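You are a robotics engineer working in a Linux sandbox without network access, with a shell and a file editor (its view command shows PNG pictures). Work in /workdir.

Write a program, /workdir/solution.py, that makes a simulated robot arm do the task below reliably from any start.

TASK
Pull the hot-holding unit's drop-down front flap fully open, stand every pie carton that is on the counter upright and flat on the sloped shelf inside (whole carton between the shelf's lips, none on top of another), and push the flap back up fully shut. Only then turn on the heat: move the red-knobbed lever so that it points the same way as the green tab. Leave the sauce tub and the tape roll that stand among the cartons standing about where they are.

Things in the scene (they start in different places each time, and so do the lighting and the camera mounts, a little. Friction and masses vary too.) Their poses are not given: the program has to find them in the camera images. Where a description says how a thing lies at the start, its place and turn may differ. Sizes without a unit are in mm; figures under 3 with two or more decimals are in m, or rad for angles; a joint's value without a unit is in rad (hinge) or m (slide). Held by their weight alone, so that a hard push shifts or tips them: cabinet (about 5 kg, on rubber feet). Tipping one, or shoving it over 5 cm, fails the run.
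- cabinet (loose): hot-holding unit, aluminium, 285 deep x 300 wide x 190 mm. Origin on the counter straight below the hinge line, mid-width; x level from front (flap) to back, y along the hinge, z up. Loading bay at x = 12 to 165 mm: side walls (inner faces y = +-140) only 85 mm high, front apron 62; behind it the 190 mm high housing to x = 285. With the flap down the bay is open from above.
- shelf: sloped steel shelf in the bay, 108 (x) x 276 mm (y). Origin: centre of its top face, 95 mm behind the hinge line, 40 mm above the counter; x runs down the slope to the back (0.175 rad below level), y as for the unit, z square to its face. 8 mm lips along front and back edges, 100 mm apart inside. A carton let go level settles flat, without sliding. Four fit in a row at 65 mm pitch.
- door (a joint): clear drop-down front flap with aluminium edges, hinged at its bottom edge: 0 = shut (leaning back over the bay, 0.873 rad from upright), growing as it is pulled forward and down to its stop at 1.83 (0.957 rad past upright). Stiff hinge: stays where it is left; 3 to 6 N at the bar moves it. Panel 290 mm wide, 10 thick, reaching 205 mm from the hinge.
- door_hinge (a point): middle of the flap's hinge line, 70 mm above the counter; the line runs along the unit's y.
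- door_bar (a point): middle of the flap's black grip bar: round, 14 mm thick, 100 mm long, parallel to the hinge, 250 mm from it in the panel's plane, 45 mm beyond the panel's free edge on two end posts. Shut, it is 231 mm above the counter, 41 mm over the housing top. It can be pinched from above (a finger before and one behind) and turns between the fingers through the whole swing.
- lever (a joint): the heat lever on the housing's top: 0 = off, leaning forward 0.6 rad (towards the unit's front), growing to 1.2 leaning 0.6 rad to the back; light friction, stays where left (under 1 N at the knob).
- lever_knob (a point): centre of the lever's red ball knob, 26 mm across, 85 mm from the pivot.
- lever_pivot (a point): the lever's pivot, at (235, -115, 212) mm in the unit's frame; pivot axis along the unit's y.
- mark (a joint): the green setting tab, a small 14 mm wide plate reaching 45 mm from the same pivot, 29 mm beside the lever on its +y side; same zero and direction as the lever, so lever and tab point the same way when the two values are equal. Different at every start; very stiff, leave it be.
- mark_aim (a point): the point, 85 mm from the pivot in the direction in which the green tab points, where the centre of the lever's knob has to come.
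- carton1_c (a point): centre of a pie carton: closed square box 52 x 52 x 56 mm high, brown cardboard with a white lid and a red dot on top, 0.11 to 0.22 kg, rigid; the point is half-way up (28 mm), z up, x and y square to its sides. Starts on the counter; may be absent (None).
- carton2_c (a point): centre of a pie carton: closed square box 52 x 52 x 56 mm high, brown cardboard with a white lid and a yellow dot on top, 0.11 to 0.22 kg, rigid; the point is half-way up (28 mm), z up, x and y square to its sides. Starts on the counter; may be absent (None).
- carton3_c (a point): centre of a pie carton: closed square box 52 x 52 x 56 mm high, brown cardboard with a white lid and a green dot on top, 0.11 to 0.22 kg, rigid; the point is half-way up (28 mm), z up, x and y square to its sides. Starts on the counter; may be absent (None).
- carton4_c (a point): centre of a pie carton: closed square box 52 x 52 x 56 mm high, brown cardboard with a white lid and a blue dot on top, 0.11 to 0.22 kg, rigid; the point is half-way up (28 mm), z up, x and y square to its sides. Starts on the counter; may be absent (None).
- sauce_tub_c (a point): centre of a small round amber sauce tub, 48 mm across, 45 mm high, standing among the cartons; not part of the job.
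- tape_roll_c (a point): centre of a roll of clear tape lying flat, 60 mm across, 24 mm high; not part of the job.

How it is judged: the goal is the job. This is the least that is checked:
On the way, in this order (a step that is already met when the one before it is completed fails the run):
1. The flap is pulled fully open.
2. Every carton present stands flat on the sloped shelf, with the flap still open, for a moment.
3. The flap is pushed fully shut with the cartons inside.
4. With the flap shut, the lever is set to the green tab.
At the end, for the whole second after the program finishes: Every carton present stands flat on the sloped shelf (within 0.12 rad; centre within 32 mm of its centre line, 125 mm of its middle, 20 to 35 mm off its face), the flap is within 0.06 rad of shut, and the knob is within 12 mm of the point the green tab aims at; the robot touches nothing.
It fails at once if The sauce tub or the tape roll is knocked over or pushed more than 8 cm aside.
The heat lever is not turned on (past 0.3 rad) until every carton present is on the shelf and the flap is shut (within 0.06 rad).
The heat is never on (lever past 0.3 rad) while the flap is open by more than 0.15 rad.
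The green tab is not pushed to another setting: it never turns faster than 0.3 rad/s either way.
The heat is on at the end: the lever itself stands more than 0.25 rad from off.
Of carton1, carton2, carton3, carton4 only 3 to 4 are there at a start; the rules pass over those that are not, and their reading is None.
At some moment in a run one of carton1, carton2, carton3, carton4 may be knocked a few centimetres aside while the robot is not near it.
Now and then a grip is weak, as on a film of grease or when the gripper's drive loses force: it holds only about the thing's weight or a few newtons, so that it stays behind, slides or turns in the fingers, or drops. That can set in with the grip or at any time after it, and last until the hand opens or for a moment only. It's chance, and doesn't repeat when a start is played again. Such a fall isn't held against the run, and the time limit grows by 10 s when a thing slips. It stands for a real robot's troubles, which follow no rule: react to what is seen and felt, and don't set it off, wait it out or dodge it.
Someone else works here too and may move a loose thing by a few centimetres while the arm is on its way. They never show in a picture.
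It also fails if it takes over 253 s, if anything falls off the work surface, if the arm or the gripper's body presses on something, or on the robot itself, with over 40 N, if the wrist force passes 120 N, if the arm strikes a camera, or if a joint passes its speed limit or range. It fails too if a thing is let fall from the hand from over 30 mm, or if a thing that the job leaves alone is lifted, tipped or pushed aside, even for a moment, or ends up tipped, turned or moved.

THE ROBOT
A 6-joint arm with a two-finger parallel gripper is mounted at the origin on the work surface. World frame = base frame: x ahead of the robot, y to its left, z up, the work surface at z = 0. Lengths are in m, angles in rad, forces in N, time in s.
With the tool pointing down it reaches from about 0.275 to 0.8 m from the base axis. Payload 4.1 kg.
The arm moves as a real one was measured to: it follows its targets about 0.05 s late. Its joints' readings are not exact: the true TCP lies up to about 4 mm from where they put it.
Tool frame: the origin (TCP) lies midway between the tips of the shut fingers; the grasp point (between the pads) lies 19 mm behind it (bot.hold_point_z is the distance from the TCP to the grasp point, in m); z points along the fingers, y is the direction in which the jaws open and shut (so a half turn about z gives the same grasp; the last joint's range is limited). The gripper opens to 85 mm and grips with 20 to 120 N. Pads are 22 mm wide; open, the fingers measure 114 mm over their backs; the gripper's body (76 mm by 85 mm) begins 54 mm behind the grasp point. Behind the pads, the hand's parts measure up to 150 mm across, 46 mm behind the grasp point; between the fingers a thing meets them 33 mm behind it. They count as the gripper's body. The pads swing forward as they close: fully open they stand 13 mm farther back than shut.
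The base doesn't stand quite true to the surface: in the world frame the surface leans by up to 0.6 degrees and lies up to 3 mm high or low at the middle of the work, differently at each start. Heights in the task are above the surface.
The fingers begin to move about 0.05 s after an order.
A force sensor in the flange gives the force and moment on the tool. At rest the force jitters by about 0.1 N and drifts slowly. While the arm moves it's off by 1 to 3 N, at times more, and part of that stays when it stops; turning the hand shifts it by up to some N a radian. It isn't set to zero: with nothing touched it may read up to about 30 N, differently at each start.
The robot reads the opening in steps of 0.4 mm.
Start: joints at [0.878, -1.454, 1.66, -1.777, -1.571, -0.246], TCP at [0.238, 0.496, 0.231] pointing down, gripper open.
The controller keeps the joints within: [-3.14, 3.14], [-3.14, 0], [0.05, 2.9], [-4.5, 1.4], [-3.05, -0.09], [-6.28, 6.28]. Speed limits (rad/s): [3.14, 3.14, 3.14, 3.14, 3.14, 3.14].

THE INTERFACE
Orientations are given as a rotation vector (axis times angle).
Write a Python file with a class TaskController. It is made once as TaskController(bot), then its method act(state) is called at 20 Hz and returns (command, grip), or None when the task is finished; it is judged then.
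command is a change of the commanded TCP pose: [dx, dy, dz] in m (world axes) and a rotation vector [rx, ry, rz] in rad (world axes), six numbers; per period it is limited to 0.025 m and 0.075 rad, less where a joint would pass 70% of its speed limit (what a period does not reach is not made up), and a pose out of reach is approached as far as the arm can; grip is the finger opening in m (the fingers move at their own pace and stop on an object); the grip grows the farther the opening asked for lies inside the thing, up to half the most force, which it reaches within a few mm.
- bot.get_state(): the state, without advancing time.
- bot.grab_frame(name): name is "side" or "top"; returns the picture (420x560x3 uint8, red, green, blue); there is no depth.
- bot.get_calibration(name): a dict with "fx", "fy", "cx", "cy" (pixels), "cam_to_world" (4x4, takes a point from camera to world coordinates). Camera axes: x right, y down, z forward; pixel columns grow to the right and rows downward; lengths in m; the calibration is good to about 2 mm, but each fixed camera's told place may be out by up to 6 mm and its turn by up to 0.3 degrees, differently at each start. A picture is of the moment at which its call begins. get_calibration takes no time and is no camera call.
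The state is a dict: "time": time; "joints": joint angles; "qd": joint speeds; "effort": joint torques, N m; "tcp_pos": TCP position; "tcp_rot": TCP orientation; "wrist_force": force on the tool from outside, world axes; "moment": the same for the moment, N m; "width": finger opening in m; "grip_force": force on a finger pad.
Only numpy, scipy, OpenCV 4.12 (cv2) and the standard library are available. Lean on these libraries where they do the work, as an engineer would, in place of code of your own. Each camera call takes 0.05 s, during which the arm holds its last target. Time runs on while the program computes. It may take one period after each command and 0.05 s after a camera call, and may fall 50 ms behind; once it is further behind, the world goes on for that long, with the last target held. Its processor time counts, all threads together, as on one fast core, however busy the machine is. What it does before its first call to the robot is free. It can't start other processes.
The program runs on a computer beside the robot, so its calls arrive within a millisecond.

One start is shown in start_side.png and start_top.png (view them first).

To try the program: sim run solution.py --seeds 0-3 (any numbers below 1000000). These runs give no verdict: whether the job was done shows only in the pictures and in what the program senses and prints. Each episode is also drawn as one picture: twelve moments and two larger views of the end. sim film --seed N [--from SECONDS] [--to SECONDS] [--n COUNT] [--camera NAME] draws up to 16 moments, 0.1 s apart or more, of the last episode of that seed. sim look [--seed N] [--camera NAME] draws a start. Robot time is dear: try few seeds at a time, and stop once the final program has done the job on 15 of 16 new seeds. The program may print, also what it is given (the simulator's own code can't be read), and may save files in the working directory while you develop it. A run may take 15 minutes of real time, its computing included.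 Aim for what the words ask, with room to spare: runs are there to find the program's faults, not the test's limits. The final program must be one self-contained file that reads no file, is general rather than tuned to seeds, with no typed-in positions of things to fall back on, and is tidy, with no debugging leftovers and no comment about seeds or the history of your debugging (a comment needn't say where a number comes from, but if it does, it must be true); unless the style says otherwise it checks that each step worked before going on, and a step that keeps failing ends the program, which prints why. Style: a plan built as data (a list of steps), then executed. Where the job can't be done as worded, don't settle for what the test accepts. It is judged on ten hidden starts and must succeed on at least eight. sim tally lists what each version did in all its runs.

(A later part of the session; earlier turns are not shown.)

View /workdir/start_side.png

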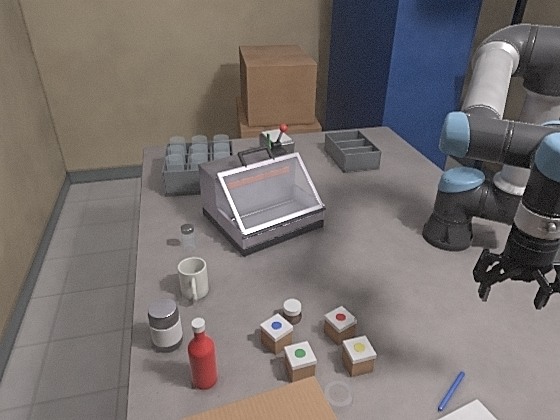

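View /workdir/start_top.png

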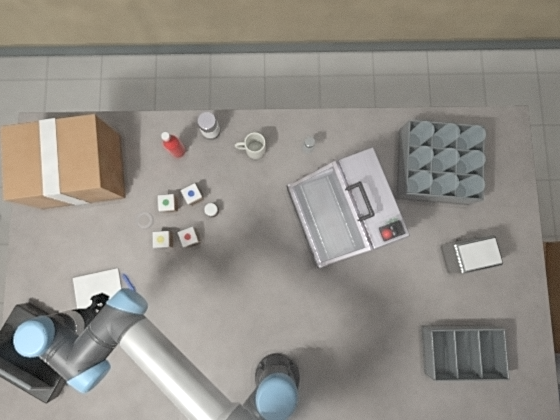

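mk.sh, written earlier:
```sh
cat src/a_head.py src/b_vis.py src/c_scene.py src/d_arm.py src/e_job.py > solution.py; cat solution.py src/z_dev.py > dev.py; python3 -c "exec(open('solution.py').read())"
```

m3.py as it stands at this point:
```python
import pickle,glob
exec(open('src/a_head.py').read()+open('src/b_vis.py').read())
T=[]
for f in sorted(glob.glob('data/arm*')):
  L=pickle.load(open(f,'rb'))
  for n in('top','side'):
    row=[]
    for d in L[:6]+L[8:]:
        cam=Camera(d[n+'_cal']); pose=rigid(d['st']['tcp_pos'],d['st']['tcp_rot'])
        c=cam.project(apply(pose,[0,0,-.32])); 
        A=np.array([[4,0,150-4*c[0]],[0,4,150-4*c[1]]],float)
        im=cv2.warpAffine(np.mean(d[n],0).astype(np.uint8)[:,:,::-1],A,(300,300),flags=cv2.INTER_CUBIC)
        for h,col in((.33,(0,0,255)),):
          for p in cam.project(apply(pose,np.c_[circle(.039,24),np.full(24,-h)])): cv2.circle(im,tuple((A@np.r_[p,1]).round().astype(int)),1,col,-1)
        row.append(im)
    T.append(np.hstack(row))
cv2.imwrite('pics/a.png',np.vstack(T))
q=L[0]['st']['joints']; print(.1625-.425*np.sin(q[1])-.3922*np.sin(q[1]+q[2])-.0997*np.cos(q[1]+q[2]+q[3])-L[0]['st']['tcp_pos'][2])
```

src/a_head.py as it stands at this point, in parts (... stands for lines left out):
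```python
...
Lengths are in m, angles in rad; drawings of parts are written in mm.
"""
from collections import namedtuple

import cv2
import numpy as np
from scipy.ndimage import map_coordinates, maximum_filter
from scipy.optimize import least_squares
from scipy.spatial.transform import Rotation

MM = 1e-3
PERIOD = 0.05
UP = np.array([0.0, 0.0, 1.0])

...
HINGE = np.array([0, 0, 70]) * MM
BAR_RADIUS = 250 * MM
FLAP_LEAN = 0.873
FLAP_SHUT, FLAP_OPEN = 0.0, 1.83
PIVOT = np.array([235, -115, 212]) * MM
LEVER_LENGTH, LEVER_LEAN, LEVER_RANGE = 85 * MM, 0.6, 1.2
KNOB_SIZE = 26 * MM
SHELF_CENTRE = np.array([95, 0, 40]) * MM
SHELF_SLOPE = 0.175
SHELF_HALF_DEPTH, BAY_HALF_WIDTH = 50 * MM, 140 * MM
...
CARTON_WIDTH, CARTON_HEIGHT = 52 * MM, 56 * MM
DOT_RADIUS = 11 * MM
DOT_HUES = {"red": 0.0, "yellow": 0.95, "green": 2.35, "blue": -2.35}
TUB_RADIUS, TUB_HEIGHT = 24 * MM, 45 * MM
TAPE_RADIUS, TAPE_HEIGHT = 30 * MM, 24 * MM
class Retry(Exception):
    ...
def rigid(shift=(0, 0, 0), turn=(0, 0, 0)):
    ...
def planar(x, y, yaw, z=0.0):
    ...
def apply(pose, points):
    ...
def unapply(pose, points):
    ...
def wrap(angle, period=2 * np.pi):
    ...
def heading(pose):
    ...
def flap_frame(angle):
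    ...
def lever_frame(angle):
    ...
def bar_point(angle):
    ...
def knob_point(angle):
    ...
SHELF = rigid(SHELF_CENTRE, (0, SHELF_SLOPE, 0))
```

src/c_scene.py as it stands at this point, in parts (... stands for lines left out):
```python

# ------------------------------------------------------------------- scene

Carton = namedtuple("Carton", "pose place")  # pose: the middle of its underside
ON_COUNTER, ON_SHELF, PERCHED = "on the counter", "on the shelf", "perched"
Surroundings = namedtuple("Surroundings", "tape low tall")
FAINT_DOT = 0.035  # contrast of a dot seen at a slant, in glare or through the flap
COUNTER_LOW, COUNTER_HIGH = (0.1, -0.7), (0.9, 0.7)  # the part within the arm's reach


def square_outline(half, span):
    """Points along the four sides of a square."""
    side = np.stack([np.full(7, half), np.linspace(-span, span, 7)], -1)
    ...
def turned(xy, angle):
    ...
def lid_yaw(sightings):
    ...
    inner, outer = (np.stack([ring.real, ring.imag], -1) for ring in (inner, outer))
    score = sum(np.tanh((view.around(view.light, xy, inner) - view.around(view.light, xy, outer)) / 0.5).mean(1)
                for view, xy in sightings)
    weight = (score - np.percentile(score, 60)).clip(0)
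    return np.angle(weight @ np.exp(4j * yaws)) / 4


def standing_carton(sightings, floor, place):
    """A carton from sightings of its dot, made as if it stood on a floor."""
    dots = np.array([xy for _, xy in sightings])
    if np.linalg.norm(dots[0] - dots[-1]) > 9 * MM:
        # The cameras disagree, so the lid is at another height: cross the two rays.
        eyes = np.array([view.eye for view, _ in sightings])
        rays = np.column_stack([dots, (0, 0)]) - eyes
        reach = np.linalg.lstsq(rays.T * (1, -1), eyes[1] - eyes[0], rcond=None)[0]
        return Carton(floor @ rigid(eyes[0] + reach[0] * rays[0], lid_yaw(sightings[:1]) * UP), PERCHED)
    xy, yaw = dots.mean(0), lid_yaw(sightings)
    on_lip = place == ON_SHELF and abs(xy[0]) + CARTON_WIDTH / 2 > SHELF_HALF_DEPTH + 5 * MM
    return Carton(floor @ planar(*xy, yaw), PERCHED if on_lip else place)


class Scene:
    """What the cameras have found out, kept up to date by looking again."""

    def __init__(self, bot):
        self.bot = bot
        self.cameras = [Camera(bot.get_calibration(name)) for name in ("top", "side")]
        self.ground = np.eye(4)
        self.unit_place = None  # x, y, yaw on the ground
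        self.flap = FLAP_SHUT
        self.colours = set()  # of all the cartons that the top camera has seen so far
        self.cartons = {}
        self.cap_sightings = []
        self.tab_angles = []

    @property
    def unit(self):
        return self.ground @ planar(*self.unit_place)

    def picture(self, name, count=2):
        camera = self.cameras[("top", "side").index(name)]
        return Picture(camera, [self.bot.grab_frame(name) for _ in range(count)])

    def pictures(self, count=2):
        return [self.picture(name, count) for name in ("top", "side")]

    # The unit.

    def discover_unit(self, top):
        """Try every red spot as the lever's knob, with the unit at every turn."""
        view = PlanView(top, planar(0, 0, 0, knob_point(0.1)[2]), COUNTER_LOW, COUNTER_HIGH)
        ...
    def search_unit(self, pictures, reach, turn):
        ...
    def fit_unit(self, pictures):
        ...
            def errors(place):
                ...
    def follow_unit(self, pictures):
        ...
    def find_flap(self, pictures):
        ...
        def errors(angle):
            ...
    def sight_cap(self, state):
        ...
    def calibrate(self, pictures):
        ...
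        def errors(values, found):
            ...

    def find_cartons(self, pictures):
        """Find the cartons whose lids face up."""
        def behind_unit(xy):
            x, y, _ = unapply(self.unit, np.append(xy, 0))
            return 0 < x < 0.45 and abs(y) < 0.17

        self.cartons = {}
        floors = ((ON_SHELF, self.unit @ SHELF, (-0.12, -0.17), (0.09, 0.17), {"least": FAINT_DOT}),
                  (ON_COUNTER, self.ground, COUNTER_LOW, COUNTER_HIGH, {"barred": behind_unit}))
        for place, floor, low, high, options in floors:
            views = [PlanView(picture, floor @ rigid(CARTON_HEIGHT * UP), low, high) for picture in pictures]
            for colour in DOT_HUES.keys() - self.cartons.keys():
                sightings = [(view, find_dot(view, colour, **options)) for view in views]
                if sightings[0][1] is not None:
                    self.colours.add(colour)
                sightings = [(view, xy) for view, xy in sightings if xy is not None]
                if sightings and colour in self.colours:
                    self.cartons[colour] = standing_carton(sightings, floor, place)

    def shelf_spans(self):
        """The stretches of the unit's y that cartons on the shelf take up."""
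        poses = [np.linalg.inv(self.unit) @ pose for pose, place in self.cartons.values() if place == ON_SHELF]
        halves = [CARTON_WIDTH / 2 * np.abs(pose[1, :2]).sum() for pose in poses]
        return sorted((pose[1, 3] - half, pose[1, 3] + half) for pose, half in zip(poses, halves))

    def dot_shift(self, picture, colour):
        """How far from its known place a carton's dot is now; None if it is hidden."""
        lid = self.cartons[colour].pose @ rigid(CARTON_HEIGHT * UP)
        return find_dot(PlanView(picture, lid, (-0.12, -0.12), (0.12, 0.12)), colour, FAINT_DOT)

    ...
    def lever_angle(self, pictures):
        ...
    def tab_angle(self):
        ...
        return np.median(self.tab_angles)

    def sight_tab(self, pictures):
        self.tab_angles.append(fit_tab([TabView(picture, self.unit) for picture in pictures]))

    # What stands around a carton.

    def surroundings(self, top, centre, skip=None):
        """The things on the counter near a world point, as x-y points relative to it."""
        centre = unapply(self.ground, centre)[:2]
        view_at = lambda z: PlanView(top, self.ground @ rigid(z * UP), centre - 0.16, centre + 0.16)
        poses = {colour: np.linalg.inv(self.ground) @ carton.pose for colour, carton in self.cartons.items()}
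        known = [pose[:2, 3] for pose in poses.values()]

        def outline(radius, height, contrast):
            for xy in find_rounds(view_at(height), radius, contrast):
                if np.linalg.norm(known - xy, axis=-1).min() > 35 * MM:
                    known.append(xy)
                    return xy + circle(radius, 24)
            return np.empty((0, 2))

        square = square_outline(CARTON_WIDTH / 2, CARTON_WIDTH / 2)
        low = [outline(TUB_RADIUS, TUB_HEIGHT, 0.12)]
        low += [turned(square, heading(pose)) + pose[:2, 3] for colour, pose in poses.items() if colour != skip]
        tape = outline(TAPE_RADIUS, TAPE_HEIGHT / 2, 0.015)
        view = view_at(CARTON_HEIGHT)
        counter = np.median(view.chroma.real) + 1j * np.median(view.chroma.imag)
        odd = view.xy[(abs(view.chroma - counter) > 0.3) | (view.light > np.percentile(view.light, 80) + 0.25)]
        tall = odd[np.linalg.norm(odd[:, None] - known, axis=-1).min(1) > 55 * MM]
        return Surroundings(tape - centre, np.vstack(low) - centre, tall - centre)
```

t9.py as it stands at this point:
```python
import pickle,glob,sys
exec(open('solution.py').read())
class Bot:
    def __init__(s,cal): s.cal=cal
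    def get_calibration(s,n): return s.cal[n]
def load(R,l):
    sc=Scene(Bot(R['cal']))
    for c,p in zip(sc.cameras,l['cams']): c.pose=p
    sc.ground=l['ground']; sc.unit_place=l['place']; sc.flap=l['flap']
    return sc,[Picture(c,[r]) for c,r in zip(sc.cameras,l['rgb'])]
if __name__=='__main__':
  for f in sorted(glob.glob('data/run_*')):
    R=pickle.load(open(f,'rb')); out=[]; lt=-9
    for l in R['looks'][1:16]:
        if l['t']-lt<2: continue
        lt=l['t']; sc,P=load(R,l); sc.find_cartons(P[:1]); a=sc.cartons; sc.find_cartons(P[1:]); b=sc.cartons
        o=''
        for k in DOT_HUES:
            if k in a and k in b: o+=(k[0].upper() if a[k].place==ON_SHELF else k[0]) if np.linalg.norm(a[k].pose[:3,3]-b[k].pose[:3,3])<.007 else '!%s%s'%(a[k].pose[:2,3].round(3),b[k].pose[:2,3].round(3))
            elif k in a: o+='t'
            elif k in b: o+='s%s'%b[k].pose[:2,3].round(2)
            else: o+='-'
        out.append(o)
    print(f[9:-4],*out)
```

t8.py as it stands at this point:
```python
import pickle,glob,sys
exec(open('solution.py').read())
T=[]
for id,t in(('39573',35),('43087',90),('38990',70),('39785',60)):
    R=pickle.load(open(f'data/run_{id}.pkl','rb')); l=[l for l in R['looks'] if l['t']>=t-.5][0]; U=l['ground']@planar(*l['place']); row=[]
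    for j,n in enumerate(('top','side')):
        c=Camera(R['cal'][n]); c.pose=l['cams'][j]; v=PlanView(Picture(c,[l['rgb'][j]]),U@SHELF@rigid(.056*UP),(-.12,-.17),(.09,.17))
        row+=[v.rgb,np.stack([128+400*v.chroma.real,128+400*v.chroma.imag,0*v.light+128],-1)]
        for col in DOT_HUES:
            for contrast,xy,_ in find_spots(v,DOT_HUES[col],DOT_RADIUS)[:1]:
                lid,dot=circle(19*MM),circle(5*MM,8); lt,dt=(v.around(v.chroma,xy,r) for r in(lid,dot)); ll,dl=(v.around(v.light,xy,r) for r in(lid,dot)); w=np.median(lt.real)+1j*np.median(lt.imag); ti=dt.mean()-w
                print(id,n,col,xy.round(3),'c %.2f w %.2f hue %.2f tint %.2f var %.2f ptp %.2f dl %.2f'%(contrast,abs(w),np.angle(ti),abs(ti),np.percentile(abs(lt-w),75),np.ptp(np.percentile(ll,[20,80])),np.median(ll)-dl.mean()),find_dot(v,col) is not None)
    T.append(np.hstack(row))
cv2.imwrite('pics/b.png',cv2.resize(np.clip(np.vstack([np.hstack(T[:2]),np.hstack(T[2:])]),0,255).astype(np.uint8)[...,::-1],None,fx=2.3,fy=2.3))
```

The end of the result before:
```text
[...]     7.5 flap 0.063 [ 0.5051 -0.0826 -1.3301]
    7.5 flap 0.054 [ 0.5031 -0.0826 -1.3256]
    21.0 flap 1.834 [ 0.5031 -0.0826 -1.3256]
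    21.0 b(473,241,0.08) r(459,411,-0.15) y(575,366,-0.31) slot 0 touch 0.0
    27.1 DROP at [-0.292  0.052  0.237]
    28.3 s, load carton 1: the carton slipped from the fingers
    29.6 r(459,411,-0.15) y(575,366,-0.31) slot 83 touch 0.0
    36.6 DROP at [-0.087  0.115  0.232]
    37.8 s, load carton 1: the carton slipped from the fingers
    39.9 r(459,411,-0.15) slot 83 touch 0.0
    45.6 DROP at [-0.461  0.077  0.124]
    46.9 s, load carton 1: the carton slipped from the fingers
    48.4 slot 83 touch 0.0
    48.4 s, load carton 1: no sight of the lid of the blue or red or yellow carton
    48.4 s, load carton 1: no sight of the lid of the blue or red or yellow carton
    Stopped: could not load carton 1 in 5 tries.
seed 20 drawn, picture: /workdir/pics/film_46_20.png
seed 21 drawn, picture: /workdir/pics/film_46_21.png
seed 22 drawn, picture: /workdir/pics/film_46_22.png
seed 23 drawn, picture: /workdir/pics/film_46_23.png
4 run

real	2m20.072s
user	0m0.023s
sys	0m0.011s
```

```bash
cd /workdir; cat > last.py <<'E'
import pickle,sys,cv2,numpy as np
T=[]
for a in sys.argv[1:]:
    id,_,t=a.partition('@'); R=pickle.load(open(f'data/run_{id}.pkl','rb')); l=[l for l in R['looks'] if l['t']<=float(t or 999)][-1]
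    T.append(np.hstack([l['rgb'][0][90:330,110:430],l['rgb'][1][150:390,130:450]])[...,::-1])
cv2.imwrite('pics/a.png',cv2.resize(np.vstack(T),None,fx=2.2,fy=2.2,interpolation=cv2.INTER_CUBIC))
E
python3 last.py 40927 42856 39472 40289; mkdir -p data/drop; for i in 40927 42856 39472 40289; do cp data/run_$i.pkl data/drop/; done; sim film --seed 20 --from 26.5 --to 28 --n 12
```

View /workdir/pics/a.png

```text
picture: /workdir/pics/part_1_20.png
```

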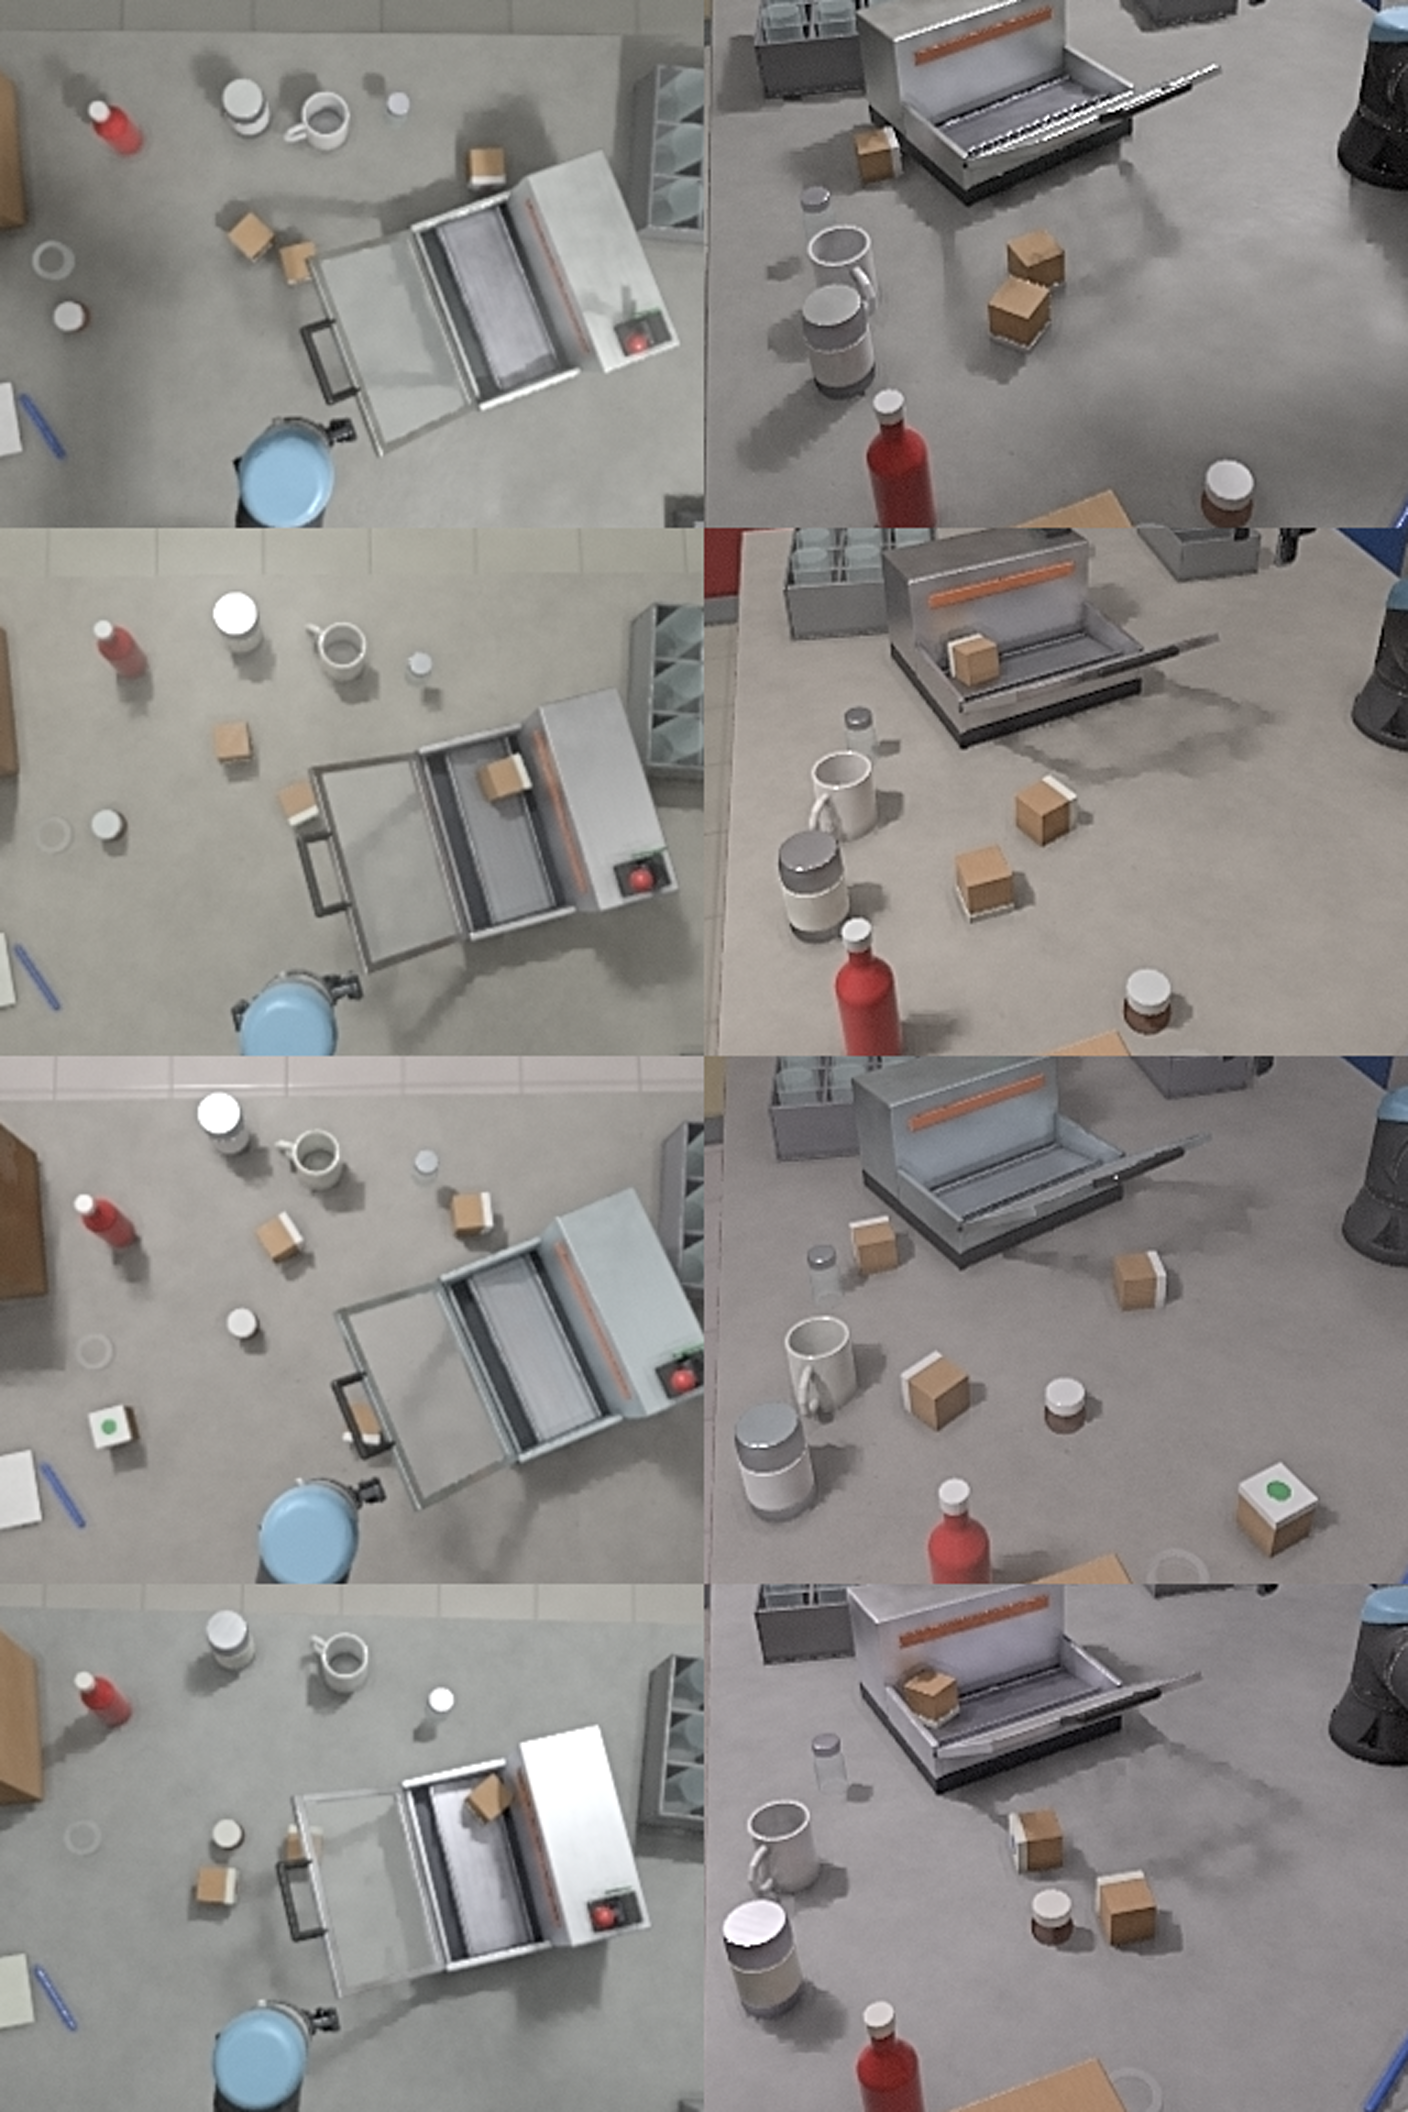

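```bash
cd /workdir; python3 - <<'E'
s=open('src/b_vis.py').read()
s+='''
# ---------------------------------------------------- cartons that have fallen

LID_DEPTH, BROWN_HUE = 11 * MM, 0.5
CARTON_HALF = np.array([CARTON_WIDTH, CARTON_WIDTH, CARTON_HEIGHT]) / 2


def carton_patches():
    """Patches of a carton's surface about its centre: centres, area vectors, which are lid."""
    across = np.linspace(-0.8, 0.8, 5)
    faces = [np.roll([side, a, b], axis) for axis in range(3) for side in (-1, 1) for a in across for b in across]
    centres = np.array(faces) * CARTON_HALF
    areas = np.trunc(faces) * (CARTON_WIDTH / 5) ** 2
    return centres, areas, centres[:, 2] > CARTON_HALF[2] - LID_DEPTH


CARTON_CENTRES, CARTON_AREAS, CARTON_LID = carton_patches()


class CardboardView:
    """How much each pixel looks like a carton's side and like its lid."""

    def __init__(self, picture, known_poses):
        self.camera = picture.camera
        tint = chroma(picture.rgb) * np.exp(-1j * BROWN_HUE)
        self.brown = ((tint.real - 2 * abs(tint.imag) - 0.08) / 0.3).clip(0, 1).astype(np.float32)
        around = cv2.medianBlur(picture.grey.astype(np.uint8), 41)
        self.white = (((picture.grey + 20) / (around + 20.0) - 1) / 0.25).clip(-0.3, 1).astype(np.float32)
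        self.white = self.white * (1 - self.brown) - 0.5 * self.brown
        for pose in known_poses:
            outline = cv2.convexHull(self.camera.project(apply(pose, 1.1 * CARTON_CENTRES)).round().astype(np.int32))
            cv2.fillConvexPoly(self.brown, outline, 0.3)
            cv2.fillConvexPoly(self.white, outline, 0.0)

    def agreement(self, pose):
        """The share of a carton at a pose that looks as it should, less the share that does not."""
        eye = unapply(pose, self.camera.pose[:3, 3])
        cover = (CARTON_AREAS @ eye / np.linalg.norm(eye)).clip(0) / CARTON_WIDTH ** 2
        pixels = self.camera.project(apply(pose, CARTON_CENTRES))
        return cover @ np.where(CARTON_LID, sample(self.white, pixels), 2 * sample(self.brown, pixels) - 1)

'''
open('src/b_vis.py','w').write(s)
s=open('src/a_head.py').read()
s=s.replace("import least_squares","import least_squares, minimize")
open('src/a_head.py','w').write(s)
s=open('src/c_scene.py').read()
s=s.replace("  # pose: the middle of its underside","  # pose: its centre, with z towards the lid")
s=s.replace('ON_COUNTER, ON_SHELF, PERCHED = "on the counter", "on the shelf", "perched"','ON_COUNTER, ON_SHELF, ASTRAY = "on the counter", "on the shelf", "fallen or perched"').replace("PERCHED","ASTRAY")
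s=s.replace('Surroundings = namedtuple("Surroundings", "tape low tall")\n','')
a=s.index("def standing_carton"); b=s.index("class Scene")
s=s[:a]+'''def standing_carton(sightings, floor, place):
    """A carton from sightings of its dot, made as if it stood on a floor."""
    dots = np.array([xy for _, xy in sightings])
    if np.linalg.norm(dots[0] - dots[-1]) > 14 * MM:
        # The cameras disagree, so the lid is at another height: cross the two rays.
        eyes = np.array([view.eye for view, _ in sightings])
        rays = np.column_stack([dots, (0, 0)]) - eyes
        reach = np.linalg.lstsq(rays.T * (1, -1), eyes[1] - eyes[0], rcond=None)[0]
        x, y, z = eyes[0] + reach[0] * rays[0]
        return Carton(floor @ planar(x, y, lid_yaw(sightings[:1]), z + CARTON_HEIGHT / 2), ASTRAY)
    if place == ON_SHELF:  # the side camera sees these lids at too flat a slant to be of much use
        dots, sightings = dots[:1], sightings[:1]
    (x, y), yaw = dots.mean(0), lid_yaw(sightings)
    depth = CARTON_WIDTH / 2 * (abs(np.cos(yaw)) + abs(np.sin(yaw)))
    on_lip = place == ON_SHELF and abs(x) + depth > SHELF_HALF_DEPTH + 6 * MM
    return Carton(floor @ planar(x, y, yaw, CARTON_HEIGHT / 2), ASTRAY if on_lip else place)


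def line(start, end):
    """Points every few mm from one point to another, both given in mm."""
    return np.linspace(start, end, int(np.linalg.norm(np.subtract(end, start)) / 8) + 2) * MM


def flap_outline(angle):
    """Points along the flap's edges and its handle, in the unit's frame."""
    edges = [line((0, -145, 205), (0, 145, 205)), line((0, -55, 257), (0, 55, 257))]
    edges += [line((0, y, 0), (0, y, 205)) for y in np.linspace(-145, 145, 7)]
    return apply(flap_frame(angle), np.vstack(edges))


def body_outline():
    """Points along the top edges of the unit's apron, side walls and housing, in its frame."""
    edges = [line((x, -150, z), (x, 150, z)) for x, z in ((0, 75), (12, 62), (165, 190), (285, 190))]
    edges += [line((0, y, 85), (165, y, 85)) for y in (-150, -140, 140, 150)]
    edges += [line((165, y, 190), (285, y, 190)) for y in (-150, 150)]
    return np.vstack(edges)


'''+s[b:]
s=s.replace("lid = self.cartons[colour].pose @ rigid(CARTON_HEIGHT * UP)","lid = self.cartons[colour].pose @ rigid(CARTON_HEIGHT / 2 * UP)")
s=s.replace("    def shelf_spans(self):",'''    def find_fallen(self, pictures):
        """The centre pose of a carton whose lid does not face up, or None."""
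        views = [CardboardView(picture, [pose for pose, _ in self.cartons.values()]) for picture in pictures]
        agreement = lambda pose: sum(view.agreement(pose) for view in views)
        best, best_pose = 0.5, None
        for floor, low, high, free in ((self.ground, COUNTER_LOW, COUNTER_HIGH, [0, 1, 5]),
                                       (self.unit @ SHELF, (-0.11, -0.14), (0.07, 0.14), range(6))):
            level = floor @ rigid(CARTON_WIDTH / 2 * UP)
            plan = PlanView(pictures[0], level, low, high)
            points = apply(level, np.dstack([plan.xy, np.zeros(plan.light.shape)]))
            top, side = (sample(view.brown, view.camera.project(points)) for view in views)
            brown = (top + side) / 2
            blobs = plan.annulus_mean(brown, 0, 22 * MM) - 1.5 * plan.annulus_mean(top, 50 * MM, 65 * MM)
            for cell in plan.peaks(blobs, 0.3)[:3]:
                for flip, height, yaws in ((np.pi / 2, CARTON_WIDTH, 4), (np.pi, CARTON_HEIGHT, 1)):
                    for quarter in range(yaws):
                        def placed(values):
                            change = np.zeros(6)
                            change[free] = values
                            middle = np.append(plan.xy[cell], height / 2) + change[:3] / 25
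                            return floor @ rigid(middle, (*change[3:5], 0)) @ planar(0, 0, change[5]) @ rigid(turn=(flip, 0, 0))

                        starts = [np.append(np.zeros(len(free) - 1), (quarter + share) * np.pi / 2)
                                  for share in np.arange(0, 1, 0.2)]
                        start = max(starts, key=lambda values: agreement(placed(values)))
                        simplex = np.vstack([start, start + 0.2 * np.eye(len(free))])
                        fit = minimize(lambda values: -agreement(placed(values)), start, method="Nelder-Mead",
                                       options={"initial_simplex": simplex, "xatol": 0.02, "fatol": 0.005, "maxfev": 250})
                        if -fit.fun > best:
                            best, best_pose = -fit.fun, placed(fit.x)
        self.best = best
        return best_pose

    def shelf_spans(self):''')
a=s.index("    def surroundings")
s=s[:a]+'''    def obstacles(self, top, centre, reach, skip):
        """World points on the tops of the things around a point, but for one carton."""
        centre = unapply(self.ground, centre)[:2]
        view_at = lambda z: PlanView(top, self.ground @ rigid(z * UP), centre - reach, centre + reach)
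        raised = lambda xy, z: apply(self.ground, np.column_stack([xy, np.full(len(xy), z)]))
        points = [apply(self.unit, body_outline()), apply(self.unit, flap_outline(self.flap))]
        points += [apply(pose, CARTON_CENTRES) for colour, (pose, _) in self.cartons.items() if colour != skip]
        known = [unapply(self.ground, pose[:3, 3])[:2] for pose, _ in self.cartons.values()]
        for radius, height, contrast in ((TUB_RADIUS, TUB_HEIGHT, 0.12), (TAPE_RADIUS, TAPE_HEIGHT, 0.015)):
            for xy in find_rounds(view_at(height), radius, contrast):
                if np.linalg.norm(known - xy, axis=-1).min() > 35 * MM and not self.behind_unit(xy, -0.22):
                    known.append(xy)
                    points.append(raised(xy + circle(radius, 24), height))
                    break
        # Whatever else differs from the counter is taken to be tall.
        view = view_at(CARTON_HEIGHT)
        counter = np.median(view.chroma.real) + 1j * np.median(view.chroma.imag)
        odd = (abs(view.chroma - counter) > 0.3) | (view.light > np.percentile(view.light, 80) + 0.25)
        odd = view.xy[::2, ::2][odd[::2, ::2]]
        odd = odd[(np.linalg.norm(odd[:, None] - known, axis=-1).min(1) > 55 * MM) & ~self.behind_unit(odd, -0.25)]
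        return np.vstack(points + [raised(odd, 0.1)])

    def behind_unit(self, xy, front=0.0):
        """Whether the top camera sees the unit, back from x = `front`, in place of the counter there."""
        x, y = turned(xy - self.unit_place[:2], -self.unit_place[2]).T
        return (front < x) & (x < 0.45) & (abs(y) < 0.18)

'''
a=s.index("        def behind_unit(xy):"); b=s.index("        self.cartons = {}\n        floors"); s=s[:a]+s[b:]
s=s.replace('{"barred": behind_unit}','{"barred": self.behind_unit}')
open('src/c_scene.py','w').write(s)
E
sh mk.sh; cat > t10.py <<'E'
import time
exec(open('t9.py').read().split("if __name__")[0])
T=[]
cor=np.array([[a,b,c] for a in(-1,1) for b in(-1,1) for c in(-1,1)])*CARTON_HALF
for f in sorted(glob.glob('data/drop/run_*')):
    R=pickle.load(open(f,'rb')); l=R['looks'][-1]; sc,P=load(R,l); sc.find_cartons(P)
    ims=[cv2.resize(r[...,::-1],None,fx=4,fy=4,interpolation=cv2.INTER_CUBIC) for r in l['rgb']]
    for k in range(4):
        t=time.process_time(); p=sc.find_fallen(P); print(f,round(sc.best,2),round(time.process_time()-t,2),p is not None and (unapply(sc.unit,p[:3,3]).round(3),p[:3,2].round(2)))
        if p is None: break
        sc.cartons[k]=Carton(p,ASTRAY); row=[]
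        for im,c in zip(ims,sc.cameras):
            uv=(c.project(apply(p,cor))*4+1.5).round().astype(int)
            for i in range(8):
                for j in range(i):
                    if bin(i^j).count('1')==1: cv2.line(im,uv[i],uv[j],(0,0,255) if i&j&1 else (255,0,0),1)
            u,v=uv.mean(0).astype(int); row.append(im[v-110:v+110,u-110:u+110])
        T.append(np.hstack(row))
T+=[T[0]*0]*(-len(T)%4)
cv2.imwrite('pics/a.png',np.vstack([np.hstack(T[i:i+4]) for i in range(0,len(T),4)]))
for f in sorted(glob.glob('data/old/run_*')):
    R=pickle.load(open(f,'rb')); l=R['looks'][7]; sc,P=load(R,l); sc.find_cartons(P); p=sc.find_fallen(P); print(round(sc.best,2),p is not None and p[:3,3].round(2),end='; ')
E
OMP_NUM_THREADS=1 python3 t10.py
```

View /workdir/pics/a.png

```text
data/drop/run_39472.pkl 0.5 0.32 False
data/drop/run_40289.pkl 0.95 0.48 (array([-0.321,  0.061,  0.026]), array([-0.13, -0.99,  0.  ]))
data/drop/run_40289.pkl 1.18 0.53 (array([-0.636,  0.31 ,  0.028]), array([-0., -0., -1.]))
Traceback (most recent call last):
  File "/workdir/t10.py", line 18, in <module>
    T.append(np.hstack(row))
             ~~~~~~~~~^^^^^
ValueError: all the input array dimensions except for the concatenation axis must match exactly, but along dimension 0, the array at index 0 has size 220 and the array at index 1 has size 0
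```

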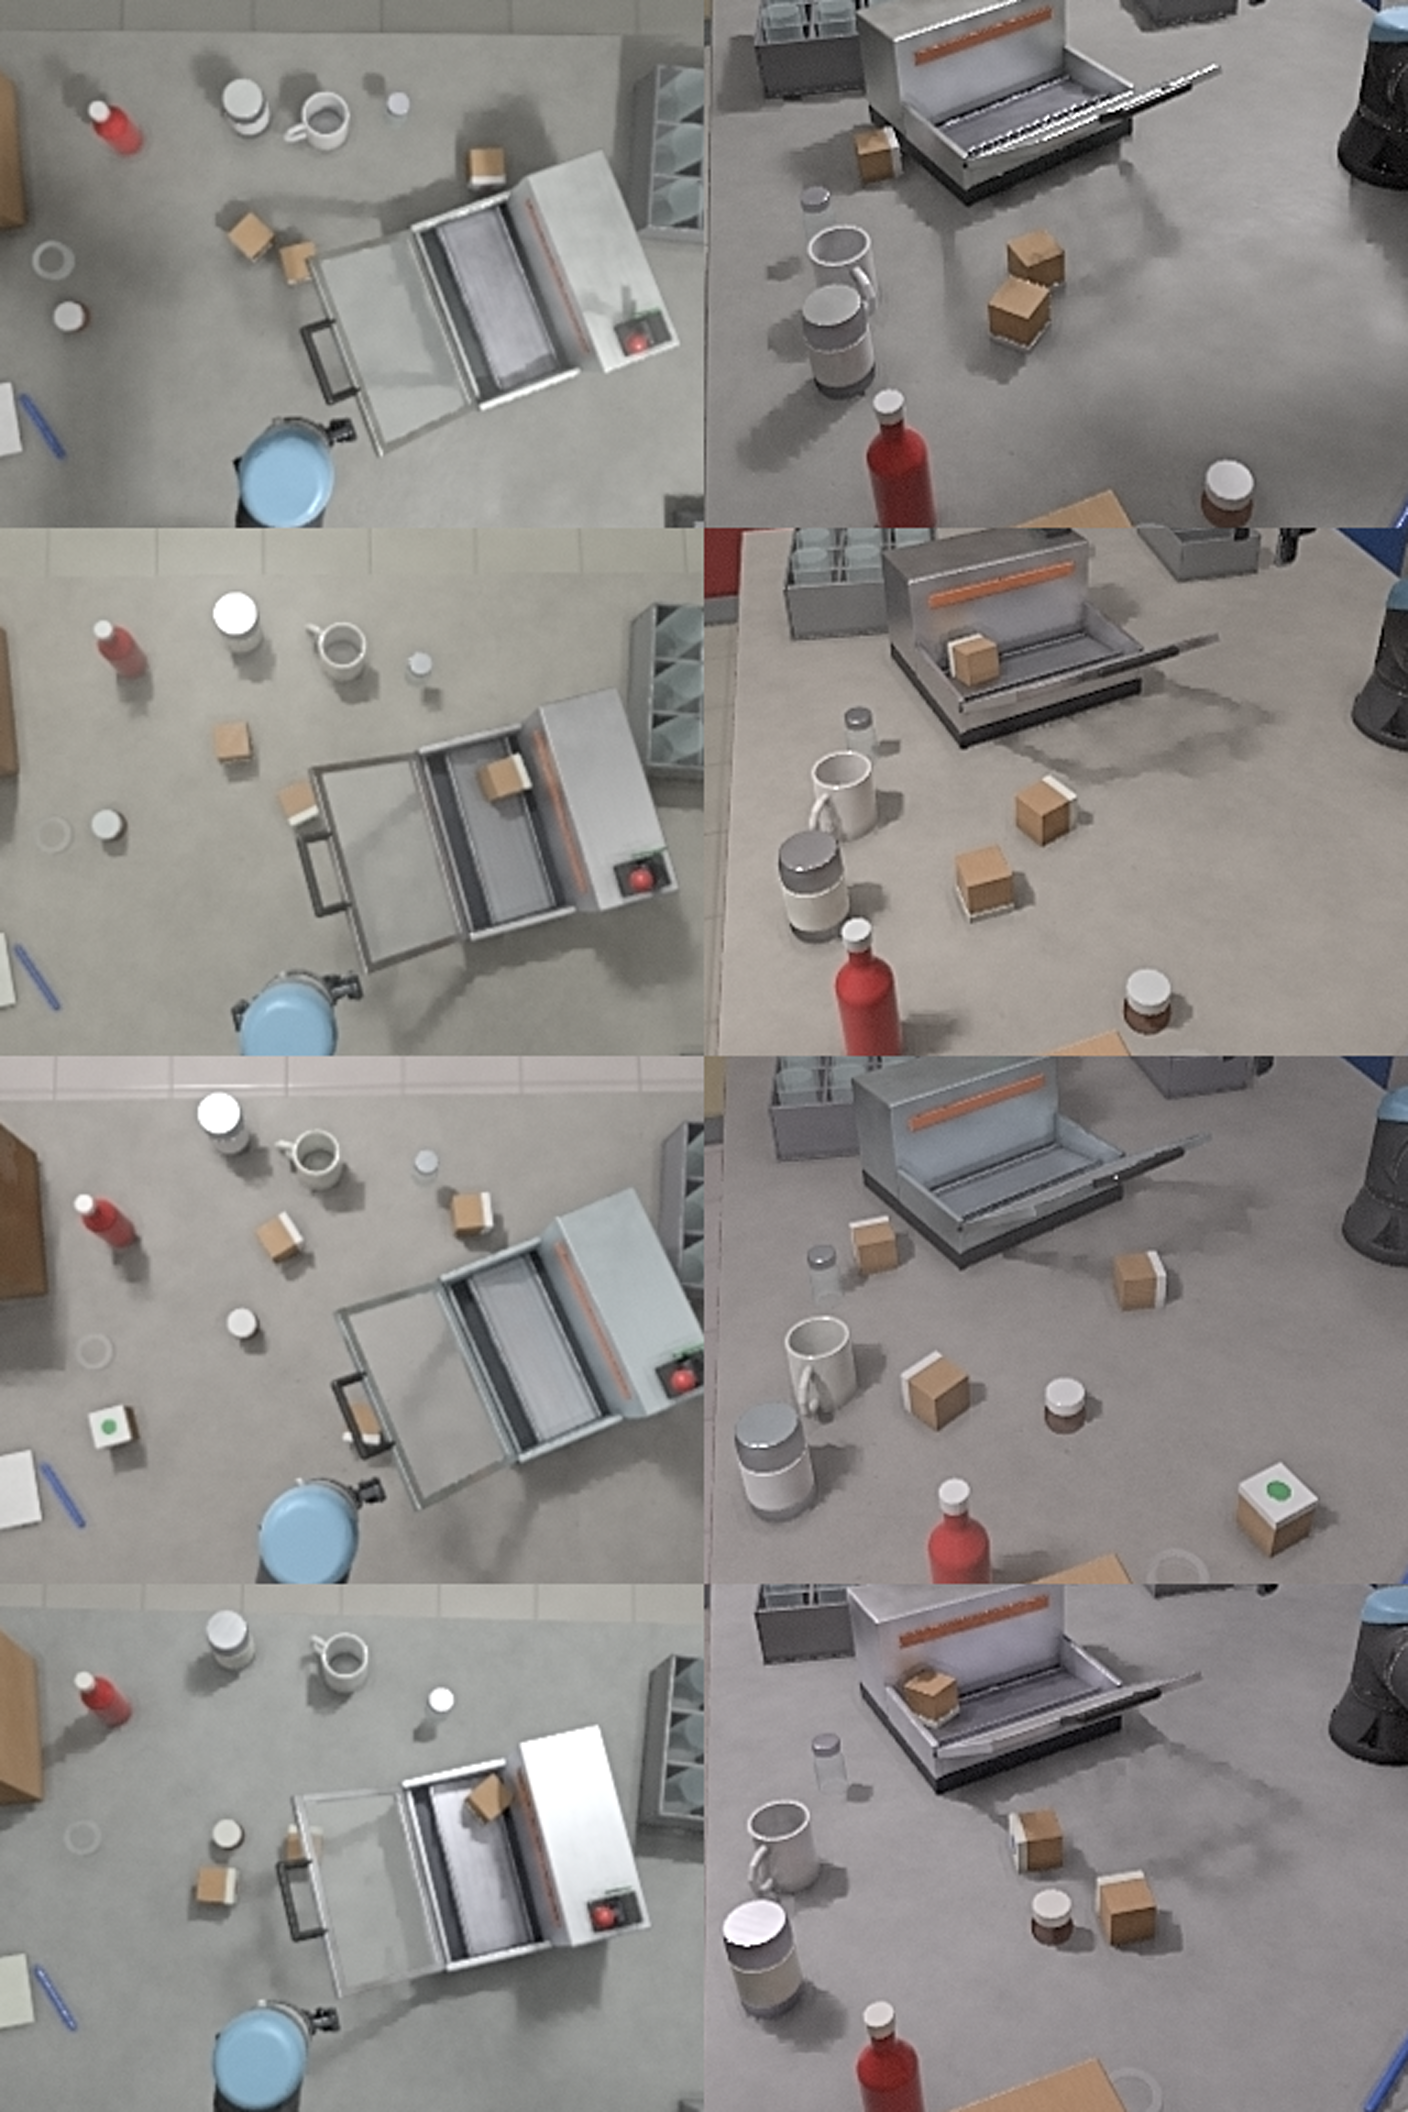

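```bash
cd /workdir; python3 - <<'E'
s=open('src/b_vis.py').read()
s=s.replace('''        around = cv2.medianBlur''','''        _, labels, stats, _ = cv2.connectedComponentsWithStats((self.brown > 0.2).astype(np.uint8))
        self.brown[(stats[labels, cv2.CC_STAT_AREA] > LARGEST_BLOB) & (labels > 0)] = 0
        around = cv2.medianBlur''').replace("LID_DEPTH, BROWN_HUE = 11 * MM, 0.5\n","LID_DEPTH, BROWN_HUE = 11 * MM, 0.5\nLARGEST_BLOB = 1800  # pixels; brown things that are larger are not cartons\n")
s=s.replace("((tint.real - 2 * abs(tint.imag) - 0.08) / 0.3)","((tint.real - 1.5 * abs(tint.imag) - 0.06) / 0.22)")
open('src/b_vis.py','w').write(s)
E
sh mk.sh; cat > t11.py <<'E'
exec(open('t9.py').read().split("if __name__")[0])
T=[]
for f in sorted(glob.glob('data/drop/run_*')):
    R=pickle.load(open(f,'rb')); l=R['looks'][-1]; sc,P=load(R,l); V=[CardboardView(p,[]) for p in P]
    for p,v in zip(P,V):
        c=chroma(p.rgb)[cv2.erode((v.brown>.5).astype(np.uint8),np.ones((5,5)))>0]; print(np.percentile(abs(c),[10,50,90]).round(2),np.percentile(np.angle(c),[10,50,90]).round(2))
    T.append(np.hstack([np.dstack([v.white.clip(0),v.brown*.5,v.brown])*255 for v in V]))
cv2.imwrite('pics/b.png',np.vstack(T))
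E
python3 t11.py; sed -i 's/row.append(im\[v-110:v+110,u-110:u+110\])/row.append(cv2.getRectSubPix(im,(220,220),(float(u),float(v))))/' t10.py; OMP_NUM_THREADS=1 python3 t10.py
```

View /workdir/pics/a.png

View /workdir/pics/b.png

```text
[0.26 0.28 0.31] [0.51 0.52 0.54]
[0.25 0.28 0.3 ] [0.42 0.45 0.47]
[0.28 0.3  0.32] [0.52 0.54 0.55]
[0.3  0.35 0.41] [0.42 0.43 0.45]
[0.28 0.3  0.32] [0.55 0.56 0.57]
[0.27 0.33 0.46] [0.46 0.49 0.51]
[0.23 0.25 0.29] [0.52 0.54 0.55]
[0.29 0.33 0.56] [0.3  0.47 0.48]
data/drop/run_39472.pkl 1.66 0.29 (array([-0.202,  0.312,  0.026]), array([ 0.5 , -0.87, -0.  ]))
data/drop/run_39472.pkl 1.65 0.28 (array([0.093, 0.231, 0.026]), array([ 0.03, -1.  , -0.  ]))
data/drop/run_39472.pkl 1.12 0.33 (array([-0.19 , -0.009,  0.026]), array([-1.  ,  0.09,  0.  ]))
data/drop/run_39472.pkl 0.5 0.35 False
data/drop/run_40289.pkl 2.07 0.41 (array([-0.321,  0.06 ,  0.026]), array([-0.06, -1.  ,  0.  ]))
data/drop/run_40289.pkl 2.01 0.46 (array([0.132, 0.094, 0.066]), array([ 0.02,  0.09, -1.  ]))
data/drop/run_40289.pkl 0.65 0.33 (array([-0.17 ,  0.092,  0.026]), array([ 0.99, -0.1 ,  0.  ]))
data/drop/run_40289.pkl 0.5 0.34 False
data/drop/run_40927.pkl 1.92 0.31 (array([-0.237,  0.224,  0.028]), array([ 0., -0., -1.]))
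data/drop/run_40927.pkl 1.86 0.35 (array([0.156, 0.202, 0.026]), array([-1.  , -0.07, -0.  ]))
data/drop/run_40927.pkl 1.41 0.4 (array([-0.182,  0.161,  0.028]), array([ 0., -0., -1.]))
data/drop/run_40927.pkl 0.5 0.41 False
data/drop/run_42856.pkl 2.1 0.66 (array([0.121, 0.073, 0.059]), array([ 0.31, -0.95,  0.09]))
data/drop/run_42856.pkl 1.77 0.43 (array([-0.199,  0.122,  0.026]), array([-0.91, -0.42,  0.  ]))
data/drop/run_42856.pkl 1.32 0.51 (array([-0.275,  0.241,  0.028]), array([-0., -0., -1.]))
data/drop/run_42856.pkl 0.5 0.53 False
0.5 False; 0.5 False; 0.5 False; 0.5 False; 0.5 False; 0.5 False; 0.5 False; 0.5 False; 0.5 False; 0.5 False; 0.5 False; 0.5 False; 
[ WARN:0@0.929] global loadsave.cpp:1063 imwrite_ Unsupported depth image for selected encoder is fallbacked to CV_8U.
```

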